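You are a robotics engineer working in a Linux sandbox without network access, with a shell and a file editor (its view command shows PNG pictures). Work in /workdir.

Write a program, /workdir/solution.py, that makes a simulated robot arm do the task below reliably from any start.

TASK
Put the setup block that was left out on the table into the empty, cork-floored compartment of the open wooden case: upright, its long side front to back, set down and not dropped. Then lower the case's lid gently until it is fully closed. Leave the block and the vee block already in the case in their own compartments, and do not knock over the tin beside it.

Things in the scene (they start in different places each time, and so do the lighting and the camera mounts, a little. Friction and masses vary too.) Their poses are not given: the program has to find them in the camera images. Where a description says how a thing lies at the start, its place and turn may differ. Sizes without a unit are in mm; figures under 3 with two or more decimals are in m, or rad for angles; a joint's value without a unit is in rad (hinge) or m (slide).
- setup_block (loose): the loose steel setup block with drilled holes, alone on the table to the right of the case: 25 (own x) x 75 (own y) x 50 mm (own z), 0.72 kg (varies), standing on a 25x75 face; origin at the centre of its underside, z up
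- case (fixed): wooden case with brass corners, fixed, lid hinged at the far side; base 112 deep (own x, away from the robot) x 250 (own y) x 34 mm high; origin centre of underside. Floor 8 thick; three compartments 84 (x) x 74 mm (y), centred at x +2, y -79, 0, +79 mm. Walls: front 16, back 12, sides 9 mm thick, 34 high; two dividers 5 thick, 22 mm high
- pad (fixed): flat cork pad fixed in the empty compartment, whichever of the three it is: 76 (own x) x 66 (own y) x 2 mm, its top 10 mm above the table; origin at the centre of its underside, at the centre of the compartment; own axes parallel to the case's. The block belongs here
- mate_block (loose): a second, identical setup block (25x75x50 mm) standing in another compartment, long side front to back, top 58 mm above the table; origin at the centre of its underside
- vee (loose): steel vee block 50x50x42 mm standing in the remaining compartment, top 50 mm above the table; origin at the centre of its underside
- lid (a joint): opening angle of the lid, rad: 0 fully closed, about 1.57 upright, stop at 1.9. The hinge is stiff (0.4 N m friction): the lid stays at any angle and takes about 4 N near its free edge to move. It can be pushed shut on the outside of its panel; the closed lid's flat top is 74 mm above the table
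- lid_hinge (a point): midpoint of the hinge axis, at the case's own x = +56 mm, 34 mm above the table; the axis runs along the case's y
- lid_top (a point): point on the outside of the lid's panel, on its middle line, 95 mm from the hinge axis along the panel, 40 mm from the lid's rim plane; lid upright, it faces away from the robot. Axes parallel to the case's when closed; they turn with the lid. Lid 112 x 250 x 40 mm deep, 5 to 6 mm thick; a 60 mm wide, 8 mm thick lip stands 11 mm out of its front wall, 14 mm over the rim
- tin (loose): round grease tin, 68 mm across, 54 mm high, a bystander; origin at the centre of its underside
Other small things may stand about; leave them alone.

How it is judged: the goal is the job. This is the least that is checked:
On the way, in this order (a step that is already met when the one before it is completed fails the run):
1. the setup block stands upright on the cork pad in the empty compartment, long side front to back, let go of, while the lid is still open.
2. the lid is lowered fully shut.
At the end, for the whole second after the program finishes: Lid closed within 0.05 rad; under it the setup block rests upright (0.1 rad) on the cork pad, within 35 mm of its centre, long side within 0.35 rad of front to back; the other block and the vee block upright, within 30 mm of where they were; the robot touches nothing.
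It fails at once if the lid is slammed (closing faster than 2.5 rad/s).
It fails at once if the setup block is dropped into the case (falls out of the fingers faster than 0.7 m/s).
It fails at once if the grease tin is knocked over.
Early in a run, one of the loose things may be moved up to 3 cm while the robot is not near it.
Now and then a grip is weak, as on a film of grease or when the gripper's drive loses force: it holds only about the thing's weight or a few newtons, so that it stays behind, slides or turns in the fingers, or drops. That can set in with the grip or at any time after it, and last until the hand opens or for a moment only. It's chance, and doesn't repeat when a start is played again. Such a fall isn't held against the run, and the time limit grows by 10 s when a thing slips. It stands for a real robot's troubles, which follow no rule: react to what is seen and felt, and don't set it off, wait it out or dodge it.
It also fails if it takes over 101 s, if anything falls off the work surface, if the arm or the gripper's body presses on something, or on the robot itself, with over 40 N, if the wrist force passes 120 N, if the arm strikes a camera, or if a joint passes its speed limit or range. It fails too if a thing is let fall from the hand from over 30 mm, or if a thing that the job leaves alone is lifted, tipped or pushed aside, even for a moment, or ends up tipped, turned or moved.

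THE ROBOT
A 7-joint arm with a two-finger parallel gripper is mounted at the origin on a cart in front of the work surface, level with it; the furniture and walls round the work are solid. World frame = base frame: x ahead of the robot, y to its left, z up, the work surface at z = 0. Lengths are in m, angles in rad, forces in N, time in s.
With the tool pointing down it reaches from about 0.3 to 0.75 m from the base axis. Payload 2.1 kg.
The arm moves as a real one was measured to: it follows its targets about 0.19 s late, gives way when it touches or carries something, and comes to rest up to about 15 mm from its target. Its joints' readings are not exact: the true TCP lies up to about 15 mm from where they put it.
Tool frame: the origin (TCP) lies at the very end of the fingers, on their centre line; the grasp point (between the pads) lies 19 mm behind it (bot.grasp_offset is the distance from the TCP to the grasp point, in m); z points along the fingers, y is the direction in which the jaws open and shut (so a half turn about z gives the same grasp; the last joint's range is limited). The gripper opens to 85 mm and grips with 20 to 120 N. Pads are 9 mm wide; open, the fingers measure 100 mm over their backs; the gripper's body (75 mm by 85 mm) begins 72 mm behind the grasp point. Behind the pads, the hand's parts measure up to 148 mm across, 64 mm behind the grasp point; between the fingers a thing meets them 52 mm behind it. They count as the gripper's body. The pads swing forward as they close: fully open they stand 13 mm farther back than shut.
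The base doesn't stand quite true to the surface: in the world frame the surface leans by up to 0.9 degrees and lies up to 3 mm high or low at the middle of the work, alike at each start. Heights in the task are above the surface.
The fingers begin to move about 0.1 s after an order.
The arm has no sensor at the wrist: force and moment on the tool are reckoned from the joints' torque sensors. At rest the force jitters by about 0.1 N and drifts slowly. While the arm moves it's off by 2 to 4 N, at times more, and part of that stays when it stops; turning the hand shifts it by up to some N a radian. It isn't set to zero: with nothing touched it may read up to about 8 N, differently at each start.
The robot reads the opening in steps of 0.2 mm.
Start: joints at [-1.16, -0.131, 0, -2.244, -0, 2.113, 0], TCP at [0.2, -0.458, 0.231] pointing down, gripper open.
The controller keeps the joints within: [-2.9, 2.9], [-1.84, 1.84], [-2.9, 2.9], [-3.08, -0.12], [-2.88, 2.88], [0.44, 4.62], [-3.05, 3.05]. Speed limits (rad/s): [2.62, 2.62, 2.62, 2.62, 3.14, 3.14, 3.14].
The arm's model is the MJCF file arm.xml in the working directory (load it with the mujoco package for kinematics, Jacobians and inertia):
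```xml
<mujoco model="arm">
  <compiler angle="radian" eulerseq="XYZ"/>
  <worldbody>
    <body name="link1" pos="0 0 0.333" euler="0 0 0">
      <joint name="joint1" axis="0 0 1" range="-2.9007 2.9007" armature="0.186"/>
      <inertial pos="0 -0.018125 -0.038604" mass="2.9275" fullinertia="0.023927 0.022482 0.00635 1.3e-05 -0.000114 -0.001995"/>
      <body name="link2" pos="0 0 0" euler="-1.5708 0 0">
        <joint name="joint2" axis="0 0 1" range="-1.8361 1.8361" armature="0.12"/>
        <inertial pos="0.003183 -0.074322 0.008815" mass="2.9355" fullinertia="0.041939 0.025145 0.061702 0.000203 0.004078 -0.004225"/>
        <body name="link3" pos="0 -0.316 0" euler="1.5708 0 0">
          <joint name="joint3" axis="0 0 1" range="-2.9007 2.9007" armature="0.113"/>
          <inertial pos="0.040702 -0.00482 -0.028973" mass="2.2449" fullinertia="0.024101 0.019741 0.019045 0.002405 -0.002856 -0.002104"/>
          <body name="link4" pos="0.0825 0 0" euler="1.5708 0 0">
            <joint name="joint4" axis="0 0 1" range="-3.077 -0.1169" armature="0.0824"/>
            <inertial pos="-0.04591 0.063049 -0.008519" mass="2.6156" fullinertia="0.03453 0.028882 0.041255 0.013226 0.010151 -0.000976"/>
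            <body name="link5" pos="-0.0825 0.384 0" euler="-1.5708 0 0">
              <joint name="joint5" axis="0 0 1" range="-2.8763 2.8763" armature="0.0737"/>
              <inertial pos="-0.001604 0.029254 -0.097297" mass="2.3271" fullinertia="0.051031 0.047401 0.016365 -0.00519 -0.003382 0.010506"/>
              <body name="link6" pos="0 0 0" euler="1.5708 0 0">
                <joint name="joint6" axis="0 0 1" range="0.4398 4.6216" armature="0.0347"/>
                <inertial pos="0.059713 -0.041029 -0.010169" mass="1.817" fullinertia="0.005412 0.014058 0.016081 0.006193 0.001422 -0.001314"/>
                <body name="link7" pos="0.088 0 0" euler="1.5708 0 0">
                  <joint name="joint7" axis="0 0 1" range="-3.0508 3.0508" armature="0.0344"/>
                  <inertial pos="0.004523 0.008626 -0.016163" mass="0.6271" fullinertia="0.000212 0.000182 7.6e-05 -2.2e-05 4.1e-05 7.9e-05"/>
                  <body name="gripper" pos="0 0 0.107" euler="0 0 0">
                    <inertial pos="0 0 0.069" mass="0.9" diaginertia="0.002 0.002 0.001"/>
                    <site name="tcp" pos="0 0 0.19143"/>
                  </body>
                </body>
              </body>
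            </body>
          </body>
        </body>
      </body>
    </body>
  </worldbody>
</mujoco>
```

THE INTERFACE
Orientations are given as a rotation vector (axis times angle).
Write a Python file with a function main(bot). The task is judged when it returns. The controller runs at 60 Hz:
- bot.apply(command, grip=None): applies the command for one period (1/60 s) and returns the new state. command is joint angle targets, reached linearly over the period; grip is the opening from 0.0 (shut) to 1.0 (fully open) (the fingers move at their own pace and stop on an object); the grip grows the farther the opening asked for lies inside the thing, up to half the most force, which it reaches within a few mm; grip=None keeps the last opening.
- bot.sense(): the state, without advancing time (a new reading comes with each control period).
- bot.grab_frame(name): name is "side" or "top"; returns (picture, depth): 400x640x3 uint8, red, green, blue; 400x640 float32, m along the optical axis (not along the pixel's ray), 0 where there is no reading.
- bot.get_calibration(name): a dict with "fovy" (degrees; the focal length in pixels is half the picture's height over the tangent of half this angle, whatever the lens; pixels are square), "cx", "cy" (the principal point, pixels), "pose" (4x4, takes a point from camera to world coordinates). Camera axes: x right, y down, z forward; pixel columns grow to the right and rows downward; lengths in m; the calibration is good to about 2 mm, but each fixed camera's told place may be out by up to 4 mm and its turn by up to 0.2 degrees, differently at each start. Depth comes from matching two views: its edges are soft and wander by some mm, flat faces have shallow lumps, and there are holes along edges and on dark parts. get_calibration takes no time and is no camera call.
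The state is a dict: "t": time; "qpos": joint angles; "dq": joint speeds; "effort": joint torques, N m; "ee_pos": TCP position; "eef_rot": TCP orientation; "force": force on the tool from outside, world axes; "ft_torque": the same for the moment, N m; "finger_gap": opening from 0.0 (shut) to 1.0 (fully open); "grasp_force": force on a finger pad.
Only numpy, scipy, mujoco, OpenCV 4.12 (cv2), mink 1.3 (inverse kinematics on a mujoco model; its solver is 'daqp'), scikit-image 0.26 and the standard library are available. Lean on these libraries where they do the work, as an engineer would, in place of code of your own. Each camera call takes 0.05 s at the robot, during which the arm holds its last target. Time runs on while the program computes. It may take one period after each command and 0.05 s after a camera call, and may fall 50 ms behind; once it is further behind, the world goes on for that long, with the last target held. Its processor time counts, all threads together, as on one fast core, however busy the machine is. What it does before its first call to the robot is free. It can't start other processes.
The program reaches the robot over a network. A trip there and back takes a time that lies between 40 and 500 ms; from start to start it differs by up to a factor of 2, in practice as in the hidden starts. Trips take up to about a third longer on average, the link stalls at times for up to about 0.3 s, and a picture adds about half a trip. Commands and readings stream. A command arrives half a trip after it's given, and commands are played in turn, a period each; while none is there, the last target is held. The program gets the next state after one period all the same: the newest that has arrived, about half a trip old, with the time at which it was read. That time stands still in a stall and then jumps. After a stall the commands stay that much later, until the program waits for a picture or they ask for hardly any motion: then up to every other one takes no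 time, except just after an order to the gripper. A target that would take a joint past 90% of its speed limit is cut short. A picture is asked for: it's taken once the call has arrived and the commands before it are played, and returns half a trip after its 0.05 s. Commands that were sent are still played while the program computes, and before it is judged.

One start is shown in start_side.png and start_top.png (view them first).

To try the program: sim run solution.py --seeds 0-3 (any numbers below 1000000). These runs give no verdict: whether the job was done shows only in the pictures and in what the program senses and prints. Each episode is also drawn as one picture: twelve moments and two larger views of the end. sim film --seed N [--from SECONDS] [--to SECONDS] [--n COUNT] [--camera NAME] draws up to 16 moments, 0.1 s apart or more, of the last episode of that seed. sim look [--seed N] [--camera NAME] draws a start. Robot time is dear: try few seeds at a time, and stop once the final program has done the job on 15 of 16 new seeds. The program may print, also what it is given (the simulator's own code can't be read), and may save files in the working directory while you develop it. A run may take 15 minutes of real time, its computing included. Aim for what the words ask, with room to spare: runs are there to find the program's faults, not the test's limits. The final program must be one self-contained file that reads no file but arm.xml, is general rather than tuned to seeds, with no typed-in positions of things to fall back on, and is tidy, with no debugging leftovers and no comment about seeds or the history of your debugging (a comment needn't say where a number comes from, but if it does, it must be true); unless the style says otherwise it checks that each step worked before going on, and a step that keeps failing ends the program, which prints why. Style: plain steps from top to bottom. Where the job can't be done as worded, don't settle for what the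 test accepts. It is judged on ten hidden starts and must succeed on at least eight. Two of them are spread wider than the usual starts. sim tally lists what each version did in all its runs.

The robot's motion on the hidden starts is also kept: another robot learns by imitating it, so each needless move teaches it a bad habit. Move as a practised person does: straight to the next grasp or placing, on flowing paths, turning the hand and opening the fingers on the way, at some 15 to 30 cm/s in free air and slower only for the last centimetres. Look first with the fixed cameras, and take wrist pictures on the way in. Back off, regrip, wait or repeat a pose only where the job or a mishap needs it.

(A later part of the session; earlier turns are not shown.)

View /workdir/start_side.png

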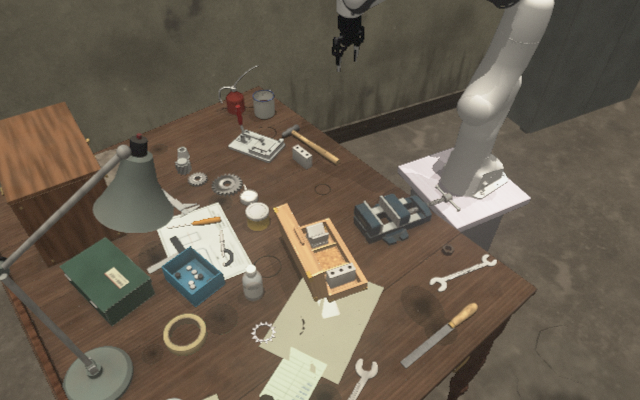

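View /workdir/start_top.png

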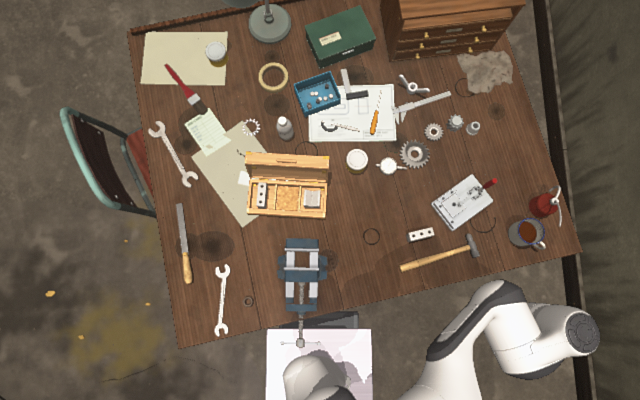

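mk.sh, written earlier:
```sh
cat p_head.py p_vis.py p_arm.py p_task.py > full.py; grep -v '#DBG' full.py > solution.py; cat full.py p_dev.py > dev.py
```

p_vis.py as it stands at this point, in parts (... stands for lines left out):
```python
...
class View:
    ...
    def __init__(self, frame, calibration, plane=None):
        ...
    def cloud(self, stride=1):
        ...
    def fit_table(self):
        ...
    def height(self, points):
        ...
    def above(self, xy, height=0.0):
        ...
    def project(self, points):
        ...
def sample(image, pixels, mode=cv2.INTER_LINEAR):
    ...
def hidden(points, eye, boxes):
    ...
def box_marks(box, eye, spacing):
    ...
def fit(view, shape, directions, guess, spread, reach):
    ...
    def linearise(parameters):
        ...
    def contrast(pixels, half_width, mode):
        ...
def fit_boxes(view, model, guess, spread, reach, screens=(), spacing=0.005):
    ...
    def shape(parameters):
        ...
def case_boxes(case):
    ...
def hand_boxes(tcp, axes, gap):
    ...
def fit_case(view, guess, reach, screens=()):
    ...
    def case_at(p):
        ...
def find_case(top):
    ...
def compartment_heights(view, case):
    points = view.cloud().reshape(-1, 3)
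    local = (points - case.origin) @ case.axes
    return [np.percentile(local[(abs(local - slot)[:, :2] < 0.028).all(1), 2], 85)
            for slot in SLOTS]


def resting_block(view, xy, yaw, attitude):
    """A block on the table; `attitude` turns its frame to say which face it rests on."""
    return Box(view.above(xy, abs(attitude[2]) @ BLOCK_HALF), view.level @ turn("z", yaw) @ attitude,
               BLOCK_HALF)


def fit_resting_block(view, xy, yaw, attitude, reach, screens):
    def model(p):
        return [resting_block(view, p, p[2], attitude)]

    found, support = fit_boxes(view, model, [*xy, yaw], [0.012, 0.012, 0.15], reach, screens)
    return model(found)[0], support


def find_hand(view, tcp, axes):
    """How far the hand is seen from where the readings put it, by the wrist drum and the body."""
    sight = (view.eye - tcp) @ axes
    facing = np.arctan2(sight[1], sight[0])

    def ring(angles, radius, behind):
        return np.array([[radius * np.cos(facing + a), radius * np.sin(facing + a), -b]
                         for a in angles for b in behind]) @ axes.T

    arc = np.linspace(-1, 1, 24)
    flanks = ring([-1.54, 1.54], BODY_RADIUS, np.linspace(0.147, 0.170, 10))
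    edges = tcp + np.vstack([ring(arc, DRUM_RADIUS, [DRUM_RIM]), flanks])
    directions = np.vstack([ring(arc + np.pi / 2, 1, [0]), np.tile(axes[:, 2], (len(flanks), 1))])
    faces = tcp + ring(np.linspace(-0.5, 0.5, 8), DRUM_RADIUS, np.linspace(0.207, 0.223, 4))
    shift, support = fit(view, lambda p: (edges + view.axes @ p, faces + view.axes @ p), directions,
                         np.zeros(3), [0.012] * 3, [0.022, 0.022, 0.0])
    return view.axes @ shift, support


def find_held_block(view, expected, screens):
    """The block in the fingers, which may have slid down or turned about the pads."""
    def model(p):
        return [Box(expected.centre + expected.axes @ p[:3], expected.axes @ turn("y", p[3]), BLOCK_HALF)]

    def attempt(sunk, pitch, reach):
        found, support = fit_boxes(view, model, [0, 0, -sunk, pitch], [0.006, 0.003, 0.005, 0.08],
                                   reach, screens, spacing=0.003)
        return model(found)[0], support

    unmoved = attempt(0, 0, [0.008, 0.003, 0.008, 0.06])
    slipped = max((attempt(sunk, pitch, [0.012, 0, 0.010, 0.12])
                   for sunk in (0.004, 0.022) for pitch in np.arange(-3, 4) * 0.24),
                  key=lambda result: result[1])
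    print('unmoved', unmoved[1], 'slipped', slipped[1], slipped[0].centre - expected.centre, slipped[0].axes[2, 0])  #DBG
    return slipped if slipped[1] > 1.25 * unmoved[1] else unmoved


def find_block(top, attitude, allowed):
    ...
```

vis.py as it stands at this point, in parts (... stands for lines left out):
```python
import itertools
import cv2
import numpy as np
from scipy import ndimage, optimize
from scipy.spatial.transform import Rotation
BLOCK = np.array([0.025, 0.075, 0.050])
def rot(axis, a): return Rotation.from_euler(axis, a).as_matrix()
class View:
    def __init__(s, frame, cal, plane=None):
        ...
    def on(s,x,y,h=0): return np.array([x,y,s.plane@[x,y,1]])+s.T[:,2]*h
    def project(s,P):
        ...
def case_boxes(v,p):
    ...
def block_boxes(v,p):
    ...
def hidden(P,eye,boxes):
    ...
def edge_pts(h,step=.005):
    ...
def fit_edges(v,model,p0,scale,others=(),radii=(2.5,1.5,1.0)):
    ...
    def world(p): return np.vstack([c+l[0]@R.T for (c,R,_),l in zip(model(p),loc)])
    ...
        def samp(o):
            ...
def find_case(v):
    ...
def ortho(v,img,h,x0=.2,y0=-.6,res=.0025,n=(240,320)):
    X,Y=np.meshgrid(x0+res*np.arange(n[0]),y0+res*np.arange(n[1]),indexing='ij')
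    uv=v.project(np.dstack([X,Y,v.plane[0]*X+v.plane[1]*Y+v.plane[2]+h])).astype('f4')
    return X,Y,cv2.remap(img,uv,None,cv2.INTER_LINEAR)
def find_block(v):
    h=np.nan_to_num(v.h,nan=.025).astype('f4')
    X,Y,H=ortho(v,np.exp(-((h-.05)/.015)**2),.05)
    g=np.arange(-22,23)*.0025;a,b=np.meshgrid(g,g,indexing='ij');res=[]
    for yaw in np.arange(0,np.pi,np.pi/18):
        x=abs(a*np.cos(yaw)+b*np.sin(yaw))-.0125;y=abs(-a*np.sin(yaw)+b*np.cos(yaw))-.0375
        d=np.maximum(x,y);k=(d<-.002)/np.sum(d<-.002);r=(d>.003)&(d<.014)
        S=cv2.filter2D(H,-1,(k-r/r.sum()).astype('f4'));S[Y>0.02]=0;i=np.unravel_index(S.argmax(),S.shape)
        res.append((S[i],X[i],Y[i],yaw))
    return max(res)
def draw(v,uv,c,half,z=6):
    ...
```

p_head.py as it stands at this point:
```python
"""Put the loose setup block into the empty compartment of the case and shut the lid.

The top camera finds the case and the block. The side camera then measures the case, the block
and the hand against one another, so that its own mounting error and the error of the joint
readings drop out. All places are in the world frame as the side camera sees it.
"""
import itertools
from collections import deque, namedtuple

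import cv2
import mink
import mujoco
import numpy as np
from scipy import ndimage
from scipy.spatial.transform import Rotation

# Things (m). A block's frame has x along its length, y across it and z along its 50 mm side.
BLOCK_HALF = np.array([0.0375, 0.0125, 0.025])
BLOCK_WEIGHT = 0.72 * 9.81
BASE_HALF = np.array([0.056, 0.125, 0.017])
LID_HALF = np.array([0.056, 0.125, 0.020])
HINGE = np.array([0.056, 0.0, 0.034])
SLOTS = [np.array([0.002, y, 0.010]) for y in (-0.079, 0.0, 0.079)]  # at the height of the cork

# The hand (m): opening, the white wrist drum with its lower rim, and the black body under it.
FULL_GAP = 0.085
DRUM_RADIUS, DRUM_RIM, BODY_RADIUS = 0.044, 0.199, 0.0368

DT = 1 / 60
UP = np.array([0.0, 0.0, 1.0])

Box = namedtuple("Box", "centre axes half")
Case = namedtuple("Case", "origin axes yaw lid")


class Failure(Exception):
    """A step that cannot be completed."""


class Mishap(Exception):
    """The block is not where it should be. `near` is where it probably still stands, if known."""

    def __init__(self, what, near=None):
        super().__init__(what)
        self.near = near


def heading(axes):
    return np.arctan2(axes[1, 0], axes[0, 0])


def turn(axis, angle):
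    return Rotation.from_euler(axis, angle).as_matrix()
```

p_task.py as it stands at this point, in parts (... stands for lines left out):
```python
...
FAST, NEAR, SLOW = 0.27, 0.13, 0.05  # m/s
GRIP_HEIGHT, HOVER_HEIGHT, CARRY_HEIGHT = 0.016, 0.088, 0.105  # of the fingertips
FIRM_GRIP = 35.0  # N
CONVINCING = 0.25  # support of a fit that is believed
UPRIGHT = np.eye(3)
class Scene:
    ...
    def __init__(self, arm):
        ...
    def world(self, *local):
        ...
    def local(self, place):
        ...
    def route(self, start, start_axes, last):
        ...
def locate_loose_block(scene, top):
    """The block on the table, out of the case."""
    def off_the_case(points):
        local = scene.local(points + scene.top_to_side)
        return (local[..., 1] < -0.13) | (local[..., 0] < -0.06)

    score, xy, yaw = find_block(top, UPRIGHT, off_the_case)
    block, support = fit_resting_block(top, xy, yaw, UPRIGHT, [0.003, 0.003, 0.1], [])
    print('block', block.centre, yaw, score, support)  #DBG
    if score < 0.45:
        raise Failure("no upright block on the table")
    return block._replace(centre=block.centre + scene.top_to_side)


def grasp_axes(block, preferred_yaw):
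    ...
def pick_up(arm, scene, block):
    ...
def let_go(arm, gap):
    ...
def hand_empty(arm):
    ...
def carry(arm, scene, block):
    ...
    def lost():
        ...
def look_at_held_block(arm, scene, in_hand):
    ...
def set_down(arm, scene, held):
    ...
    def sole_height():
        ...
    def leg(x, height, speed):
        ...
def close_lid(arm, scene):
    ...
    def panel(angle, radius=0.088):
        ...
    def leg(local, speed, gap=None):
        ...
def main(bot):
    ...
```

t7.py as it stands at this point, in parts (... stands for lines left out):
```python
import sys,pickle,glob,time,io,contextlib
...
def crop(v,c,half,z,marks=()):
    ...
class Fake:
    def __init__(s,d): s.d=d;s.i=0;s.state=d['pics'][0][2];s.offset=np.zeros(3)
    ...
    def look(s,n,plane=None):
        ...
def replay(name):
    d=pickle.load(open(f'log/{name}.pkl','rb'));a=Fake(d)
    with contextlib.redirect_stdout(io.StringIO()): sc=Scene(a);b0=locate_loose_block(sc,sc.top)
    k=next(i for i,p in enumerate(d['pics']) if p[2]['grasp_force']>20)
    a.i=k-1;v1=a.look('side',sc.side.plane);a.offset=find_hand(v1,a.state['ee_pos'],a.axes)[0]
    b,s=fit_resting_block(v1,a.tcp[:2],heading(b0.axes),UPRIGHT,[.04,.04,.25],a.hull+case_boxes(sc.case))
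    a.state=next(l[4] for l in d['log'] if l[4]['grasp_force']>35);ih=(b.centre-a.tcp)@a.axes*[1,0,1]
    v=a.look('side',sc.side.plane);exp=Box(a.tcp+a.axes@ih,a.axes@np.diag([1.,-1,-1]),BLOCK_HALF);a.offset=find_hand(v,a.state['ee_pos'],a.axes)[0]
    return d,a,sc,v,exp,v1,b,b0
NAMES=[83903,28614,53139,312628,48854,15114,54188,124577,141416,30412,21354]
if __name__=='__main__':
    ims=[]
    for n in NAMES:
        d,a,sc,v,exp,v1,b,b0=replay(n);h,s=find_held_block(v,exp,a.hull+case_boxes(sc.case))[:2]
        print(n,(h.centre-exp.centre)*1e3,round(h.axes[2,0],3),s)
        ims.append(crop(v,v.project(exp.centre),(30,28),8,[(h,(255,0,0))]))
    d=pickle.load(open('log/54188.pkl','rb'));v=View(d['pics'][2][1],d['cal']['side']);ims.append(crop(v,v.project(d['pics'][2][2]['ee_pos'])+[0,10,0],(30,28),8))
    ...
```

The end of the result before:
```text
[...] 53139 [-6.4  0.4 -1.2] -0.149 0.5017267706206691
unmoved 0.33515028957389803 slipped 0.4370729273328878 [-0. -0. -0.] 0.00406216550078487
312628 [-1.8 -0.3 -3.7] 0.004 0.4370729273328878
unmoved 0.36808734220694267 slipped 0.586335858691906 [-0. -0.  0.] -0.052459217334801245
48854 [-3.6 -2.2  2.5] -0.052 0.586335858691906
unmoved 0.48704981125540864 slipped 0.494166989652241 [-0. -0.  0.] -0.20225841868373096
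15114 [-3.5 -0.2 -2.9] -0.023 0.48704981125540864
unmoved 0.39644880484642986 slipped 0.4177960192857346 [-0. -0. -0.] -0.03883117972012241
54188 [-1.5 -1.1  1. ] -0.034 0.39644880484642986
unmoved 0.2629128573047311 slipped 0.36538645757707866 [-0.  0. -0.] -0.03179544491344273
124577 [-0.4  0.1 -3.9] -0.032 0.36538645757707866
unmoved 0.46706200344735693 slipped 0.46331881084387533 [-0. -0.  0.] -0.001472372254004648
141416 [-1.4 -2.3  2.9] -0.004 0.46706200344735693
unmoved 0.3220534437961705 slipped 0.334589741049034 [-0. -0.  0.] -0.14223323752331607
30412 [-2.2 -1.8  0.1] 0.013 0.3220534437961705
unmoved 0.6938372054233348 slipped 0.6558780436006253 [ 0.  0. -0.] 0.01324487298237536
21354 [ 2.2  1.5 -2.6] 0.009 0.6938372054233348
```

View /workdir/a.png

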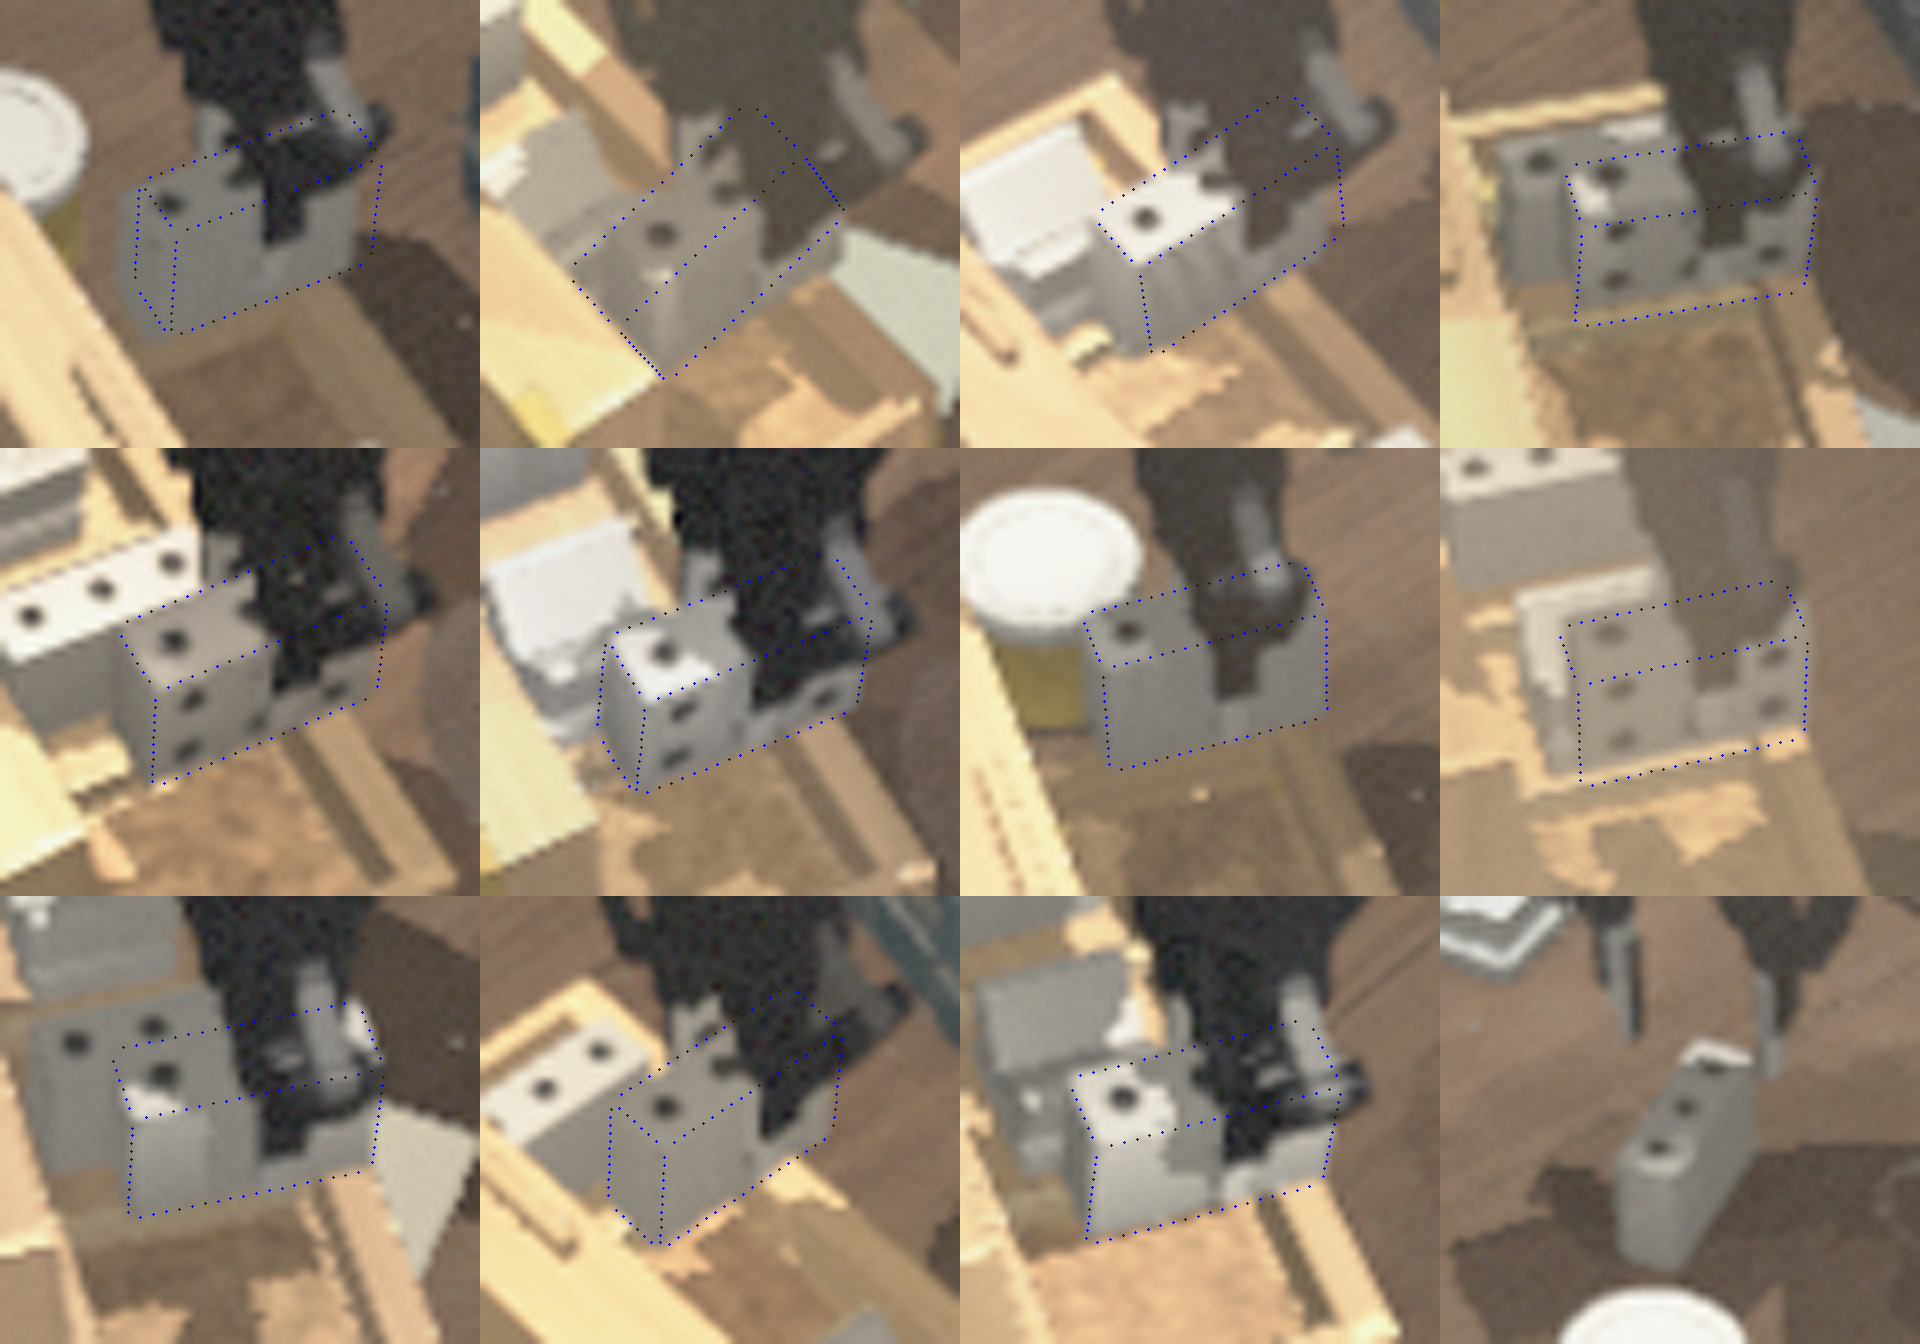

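```bash
cd /workdir; cat > t8.py <<'E'
from t7 import *
ims=[]
for n in NAMES+[0]:
    if n: d,a,sc,v,exp,v1,b,b0=replay(n);c=v.project(exp.centre)
    else: d,a,sc,v,exp,v1,b,b0=replay(54188);v=View(d['pics'][2][1],d['cal']['side']);c=v.project(d['pics'][2][2]['ee_pos'])+[0,10,0]
    F=b.centre+box_marks(b,v1.eye,.004)[2]@b.axes.T;col=sample(v1.rgb,v1.project(F)[None])[0];k=np.median((col[:,0]-col[:,2])/col.sum(1))
    F=exp.centre+box_marks(exp,v.eye,.004)[2]@exp.axes.T;col=sample(v.rgb,v.project(F)[None])[0];k2=np.median((col[:,0]-col[:,2])/col.sum(1));print(n,k,k2,np.median(col,0))
    x,y=np.round(c[:2]).astype(int);sl=np.s_[y-28:y+28,x-30:x+30];I=v.rgb[sl]
    f=(I[...,0]-I[...,2])/I.sum(2)-k2
    L=np.log(I.sum(2)+30);dog=cv2.morphologyEx(cv2.GaussianBlur(L,(0,0),.7),cv2.MORPH_BLACKHAT,cv2.getStructuringElement(2,(7,7)))
    z=(v.depth[sl]-v.project(exp.centre)[2])
    ims.append(np.hstack([cv2.resize(np.clip(np.nan_to_num(q),0,255).astype('u1'),None,fx=5,fy=5,interpolation=0) for q in (f*1200+40,dog*500,z*1500+100)]))
cv2.imwrite('a.png',np.vstack([np.hstack(ims[i:i+2]) for i in range(0,12,2)]))
E
python t8.py
```

View /workdir/a.png

```text
83903 0.04129023 0.038163237 [88.2 85.  78.1]
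28614 0.08163103 0.08469162 [109.7  99.5  84.2]
53139 0.049074233 0.0566559 [123.2 115.1 104.3]
312628 0.052165944 0.061323203 [92.6 87.6 76. ]
48854 0.06597411 0.0662536 [87.  80.4 70.9]
15114 0.030350389 0.028013919 [97.3 93.9 87.5]
54188 0.043315873 0.045143425 [92.9 89.3 81.3]
124577 0.07417784 0.09248243 [122.3 110.   93.2]
141416 0.038540374 0.037888207 [101.7  97.4  83.9]
30412 0.06592085 0.06318297 [111.5 104.5  91.9]
21354 0.0422332 0.03914327 [105.8 102.5  94.1]
0 0.043315873 0.15738001 [94.8 80.7 54. ]
```

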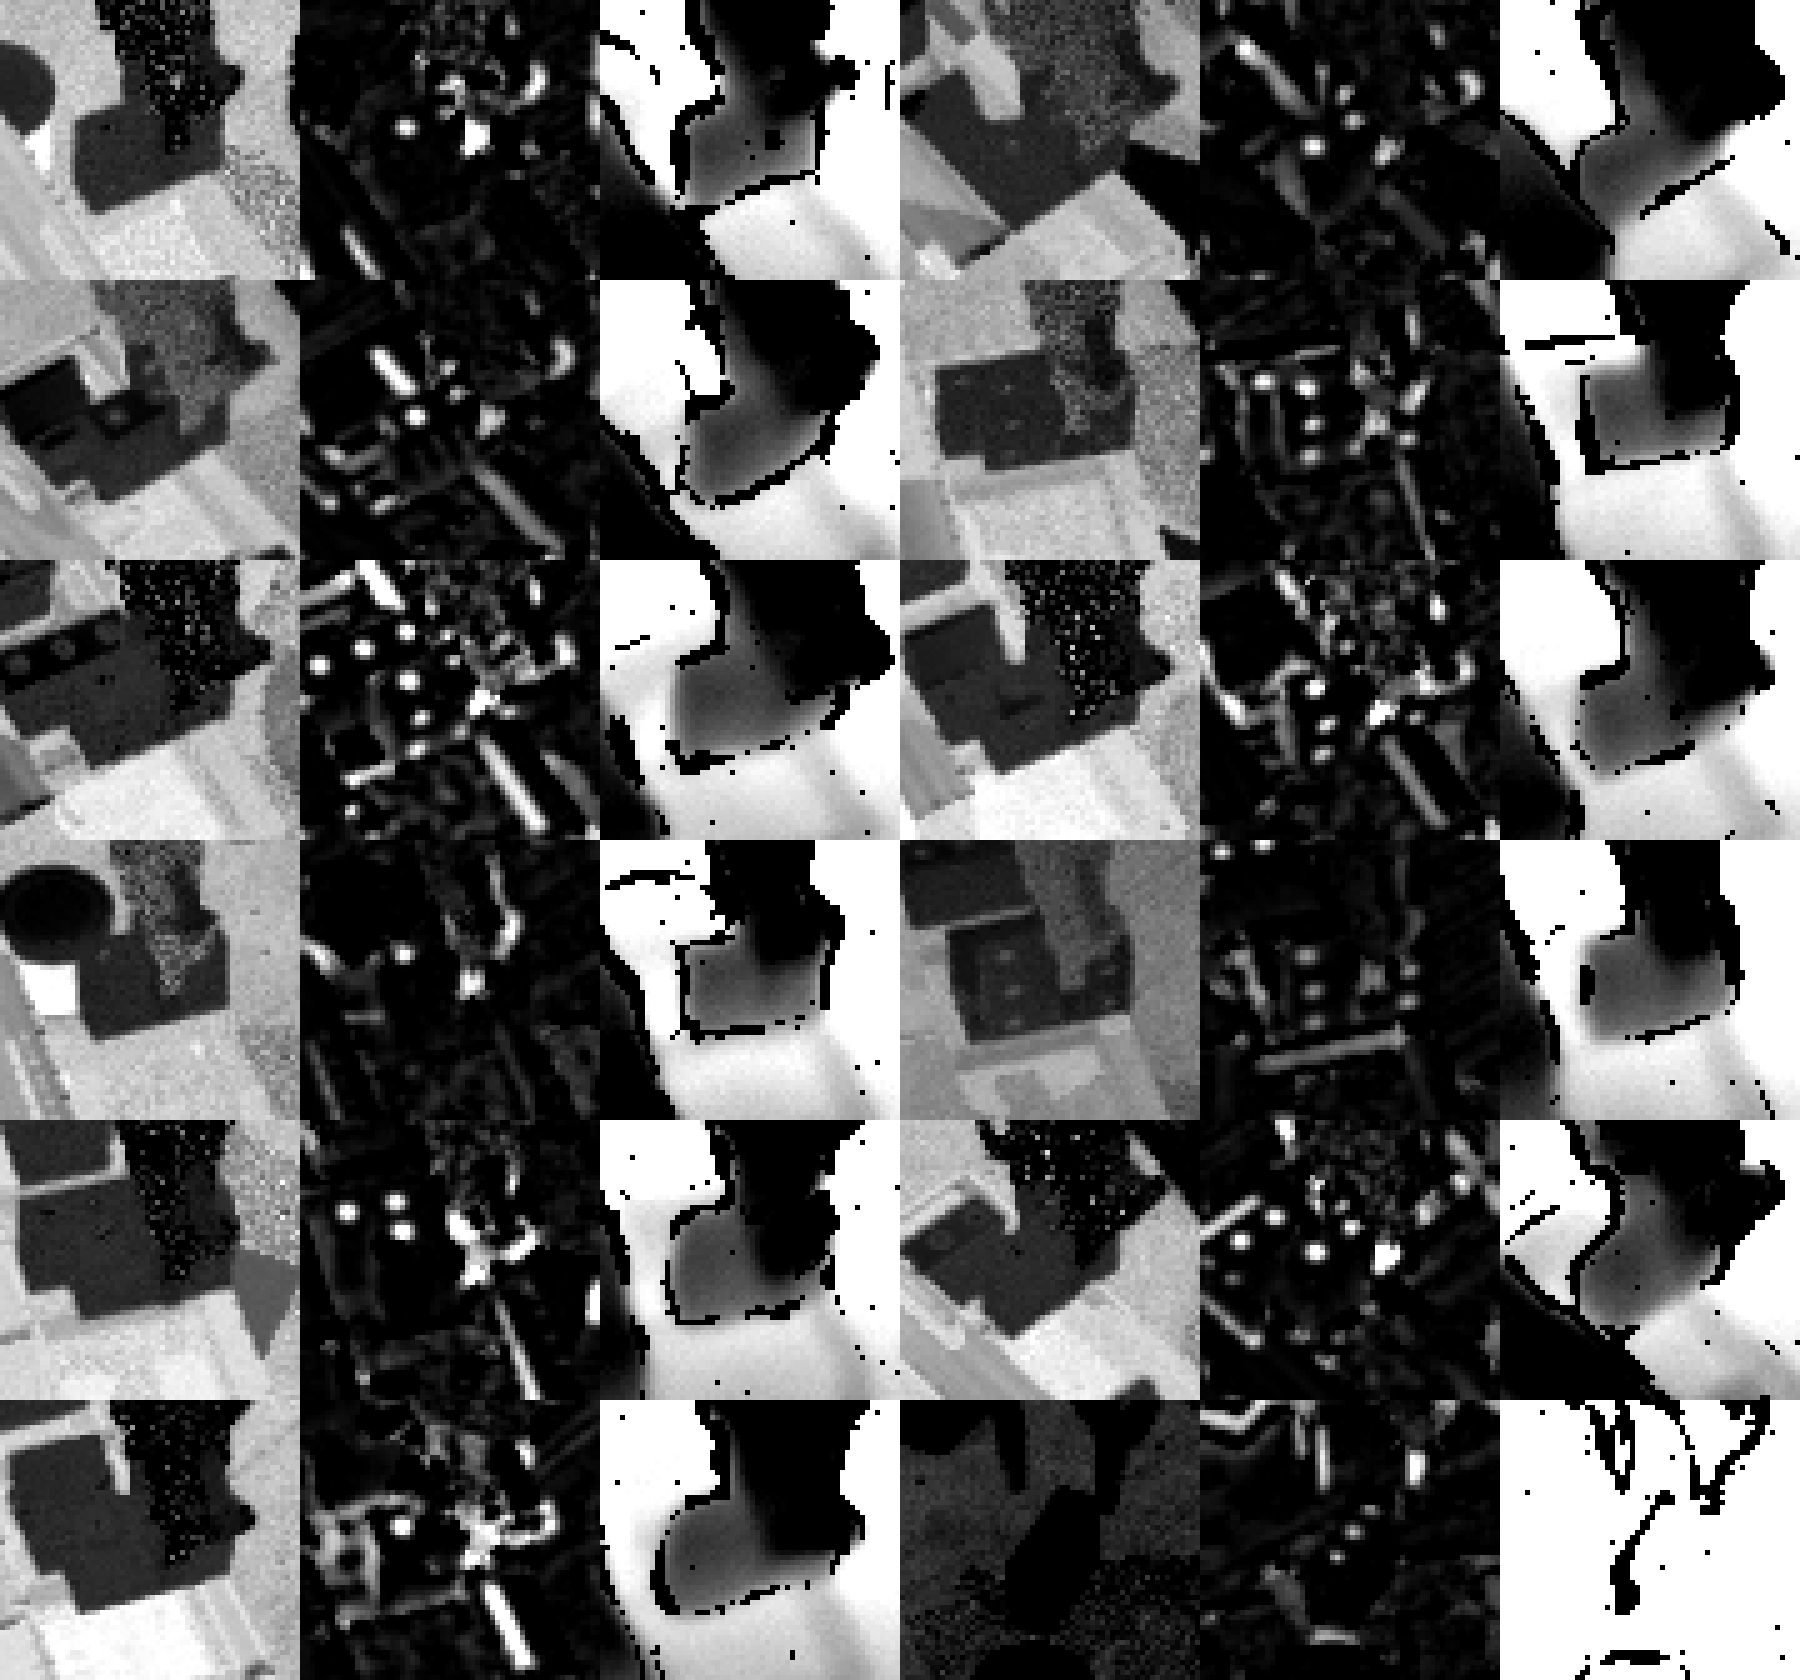

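```bash
cd /workdir; python - <<'E'
s=open('p_vis.py').read()
a=s.index('def find_held_block');b=s.index('def find_block')
s=s[:a]+s[b:]
a=s.index('def resting_block');b=s.index('def find_hand')
s=s[:a]+s[b:]
s+='''def match_block(view, guess, slides, spans, pivot, swing, cost):
    """Best pose of the block near the guess, and how well the picture bears it out.

    The block is slid along two directions (`slides`, each over its span) and turned about
    `pivot` by up to `swing`; `cost` weighs the three against moving. Shadows leave its
    outline faint, so the cues are its grey tint against wood, its depth, and its dark holes.
    """
    total = view.rgb.sum(2) + 1
    tint = (view.rgb[..., 0] - view.rgb[..., 2]) / total
    spots = cv2.morphologyEx(cv2.GaussianBlur(np.log(total + 30), (0, 0), 0.7), cv2.MORPH_BLACKHAT,
                             cv2.getStructuringElement(cv2.MORPH_ELLIPSE, (7, 7)))
    slides = np.array(slides)

    def try_poses(angle, shifts):
        box = guess._replace(axes=Rotation.from_rotvec(pivot * angle).as_matrix() @ guess.axes)
        centre = view.project(box.centre)
        moved = (view.project(box.centre + shifts @ slides) - centre)[:, None].astype(np.float32)

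        def seen(local):
            return view.project(box.centre + local @ box.axes.T).astype(np.float32)

        corners = seen(np.array(list(itertools.product((-1, 1), repeat=3))) * box.half)
        hull = corners[cv2.convexHull(corners[:, :2].copy(), returnPoints=False)[:, 0]]
        outline, outward = [], []
        for a, b in zip(hull, np.roll(hull, -1, axis=0)):
            length = np.linalg.norm((b - a)[:2])
            count = int(length / 1.5)
            outline += [a + (b - a) * (i + 0.5) / count for i in range(count)]
            outward += [[(b - a)[1] / length, (a - b)[0] / length, 0]] * count
        outline, outward = np.float32(outline) + moved, np.float32(outward)
        step = sample(tint, outline + 0.8 * outward) - sample(tint, outline - 0.8 * outward)
        covered = sample(view.depth, outline + 3 * outward, cv2.INTER_NEAREST) < outline[..., 2] - 0.02
        faces = seen(box_marks(box, view.eye, 1.0)[2]) + moved
        miss = sample(view.depth, faces, cv2.INTER_NEAREST) - faces[..., 2]
        depth_fit = np.nan_to_num(1 / (1 + (miss / 0.012) ** 2), nan=0.3)
        holes = np.tanh(sample(spots, seen(HOLES) + moved) / 0.35) * (box.axes[:, 2] @ (view.eye - box.centre) > 0)
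        support = (np.mean(np.tanh(step / 0.12) * ~covered, axis=1) + 0.6 * depth_fit.mean(1)
                   + 0.3 * holes.mean(1))
        score = support - np.sqrt((shifts ** 2) @ np.square(cost[:2]) + (angle * cost[2]) ** 2)
        best = score.argmax()
        return (score[best], angle, shifts[best], box._replace(centre=box.centre + shifts[best] @ slides),
                support[best], miss[best])

    def search(angles, first, second):
        shifts = np.array(list(itertools.product(first, second)))
        return max((try_poses(angle, shifts) for angle in angles), key=lambda result: result[0])

    _, angle, shift, *_ = search(np.arange(-round(swing / 0.12), round(swing / 0.12) + 1) * 0.12,
                                 *(np.arange(low, high + 1e-6, 0.0025) for low, high in spans))
    near = np.linspace(-0.003, 0.003, 13)
    *_, box, support, miss = search(angle + np.linspace(-0.1, 0.1, 9), shift[0] + near, shift[1] + near)
    miss = miss[abs(miss) < 0.012]
    return box, support, np.median(miss) if len(miss) else 0.0


def find_resting_block(view, guess, reach, swing):
    block, support, _ = match_block(view, guess, view.level[:, :2].T, [(-reach, reach)] * 2,
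                                    view.level[:, 2], swing, [0.5, 0.5, 0.05])
    return block, support


def find_held_block(view, expected):
    """The block in the fingers, which may have slid down or turned about the pads."""
    held, support, farther = match_block(view, expected, expected.axes[:, [0, 2]].T,
                                         [(-0.015, 0.015), (-0.03, 0.01)], expected.axes[:, 1], 0.84,
                                         [5.0, 3.0, 0.25])
    # Range is the camera's weak direction, so its estimates are averaged: the plane of the
    # pads, the depth picture and, unless the block has slid, the height that it was lifted by.
    ray = (held.centre - view.eye) / view.project(held.centre)[2]
    sunk = (expected.centre - held.centre)[2]
    ranges = [0.0, farther] + [sunk / ray[2]] * int(abs(sunk) < 0.006)
    print('ranges', np.array(ranges) * 1e3)  #DBG
    return held._replace(centre=held.centre + ray * np.mean(ranges)), support


'''
open('p_vis.py','w').write(s)
s=open('p_head.py').read()
s=s.replace('BLOCK_WEIGHT','HOLES = np.array([[x, 0.0, 0.025] for x in (-0.025, 0.0, 0.025)])  # in the top face\nBLOCK_WEIGHT')
open('p_head.py','w').write(s)
s=open('p_task.py').read()
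s=s.replace('''    block, support = fit_resting_block(top, xy, yaw, UPRIGHT, [0.003, 0.003, 0.1], [])
''','''    block, support = find_resting_block(top, Box(top.above(xy, 0.025), top.level @ turn("z", yaw), BLOCK_HALF), 0.005, 0.12)
''')
open('p_task.py','w').write(s)
s=open('t7.py').read()
s=s.replace("b,s=fit_resting_block(v1,a.tcp[:2],heading(b0.axes),UPRIGHT,[.04,.04,.25],a.hull+case_boxes(sc.case))","t=time.process_time();b,s=find_resting_block(v1,b0,.04,.24);print('rest',(b.centre-b0.centre)*1e3,round(heading(b.axes)-heading(b0.axes),3),s,find_resting_block(v1,b0._replace(centre=b0.centre+[-.06,-.1,0]),.04,.24)[1],round(time.process_time()-t,2))")
s=s.replace("h,s=find_held_block(v,exp,a.hull+case_boxes(sc.case))[:2]","t=time.process_time();h,s=find_held_block(v,exp);t=time.process_time()-t")
s=s.replace("3),s)\n        ims","3),s,t,'inhand',(h.centre-a.tcp)@a.axes*1e3);im2.append(crop(v1,v1.project(b.centre),(30,28),8,[(b,(255,0,0))]))\n        ims").replace("ims=[]","ims=[];im2=[]")
s=s.replace("v.project(d['pics'][2][2]['ee_pos'])+[0,10,0],(30,28),8))","v.project(d['pics'][2][2]['ee_pos'])+[0,10,0],(30,28),8));_,_,_,_,_,_,_,b0=replay(54188);b,s=find_resting_block(v,b0,.04,.24);print(s);im2.append(crop(v,v.project(b.centre),(30,28),8,[(b,(255,0,0))]));cv2.imwrite('b.png',np.vstack([np.hstack(im2[i:i+4]) for i in (0,4,8)]))")
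open('t7.py','w').write(s)
E
sh mk.sh; OMP_NUM_THREADS=1 python t7.py
```

View /workdir/a.png

View /workdir/b.png

```text
rest [18.  -7.5 -0.1] -0.025 1.1227758 0.40775576 0.11
ranges [0.  0.6 0.7]
83903 [-0.1 -0.2  0.2] -0.073 0.97648954 0.05730876000000018 inhand [-0.3 -0.8 -9.8]
rest [16.5  1.5 -0.1] 0.0 1.1937846 0.71018445 0.1
ranges [ 0.  -4.3 -5.6]
28614 [ 1.6  1.7 -1.8] 0.051 0.69252646 0.0627586370000004 inhand [-0.4  1.4 -2.6]
rest [19.   7.  -0.2] 0.025 1.305869 0.47795975 0.12
ranges [ 0.  -1.8 -6.4]
53139 [-3.6  0.9 -2.9] -0.05 0.8404236 0.067525646 inhand [-0.7 -1.  -4.6]
rest [ 0.5 -0.5 -0. ] -0.05 1.1402799 0.4130585 0.13
ranges [0.  5.9]
312628 [-2.4 -1.3  4.7] -0.024 0.73723876 0.07106900299999985 inhand [  0.1  -2.  -15.9]
rest [-0.5  1.   0. ] -0.025 1.2493652 0.49912235 0.14
ranges [0.  1.9]
48854 [ 0.1 -0.5  6.2] -0.069 0.85936475 0.07242393099999944 inhand [  0.3  -3.7 -15.1]
rest [-2. -1.  0.] -0.05 1.4001712 0.6898834 0.1
ranges [ 0.   0.7 -0.6]
15114 [-4.5  0.3 -0.5] -0.022 0.81485665 0.06007057499999924 inhand [-5.9  0.9 -8.3]
rest [-18.  -11.5   0.2] 0.025 1.1839284 0.43893844 0.11
ranges [0.  0.2 3.4]
54188 [ 1.1 -1.   1.6] -0.026 0.94720346 0.06209647600000068 inhand [ -0.8  -1.9 -13.4]
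rest [ 1.  -3.5 -0. ] 0.0 1.0408777 0.32452315 0.12
ranges [0.  3.7 4.7]
124577 [-3.4 -1.2  1.4] -0.05 0.63285714 0.06717791600000034 inhand [-3.4 -0.2 -6. ]
rest [ 2.5 -0.  -0. ] 0.05 1.1850847 0.470875 0.13
ranges [0.  4.1]
141416 [-2.1 -0.6  4.3] -0.002 0.7806011 0.069862058 inhand [ -0.4  -1.7 -18. ]
rest [-2.5  2.5  0. ] 0.0 1.2515339 0.48181427 0.12
ranges [0.  0.6 5.2]
30412 [-5.1 -2.   2.5] -0.023 0.8985187 0.07203309000000147 inhand [ -1.6  -2.3 -13.6]
rest [16.  11.  -0.1] -0.025 1.2137823 0.38985628 0.15
ranges [ 0. -3. -3.]
21354 [ 1.2  0.8 -0.8] 0.051 0.92651045 0.09124731800000063 inhand [  1.6  -0.2 -12.5]
rest [-18.  -11.5   0.2] 0.025 1.1839284 0.43893844 0.12
1.0590838
```

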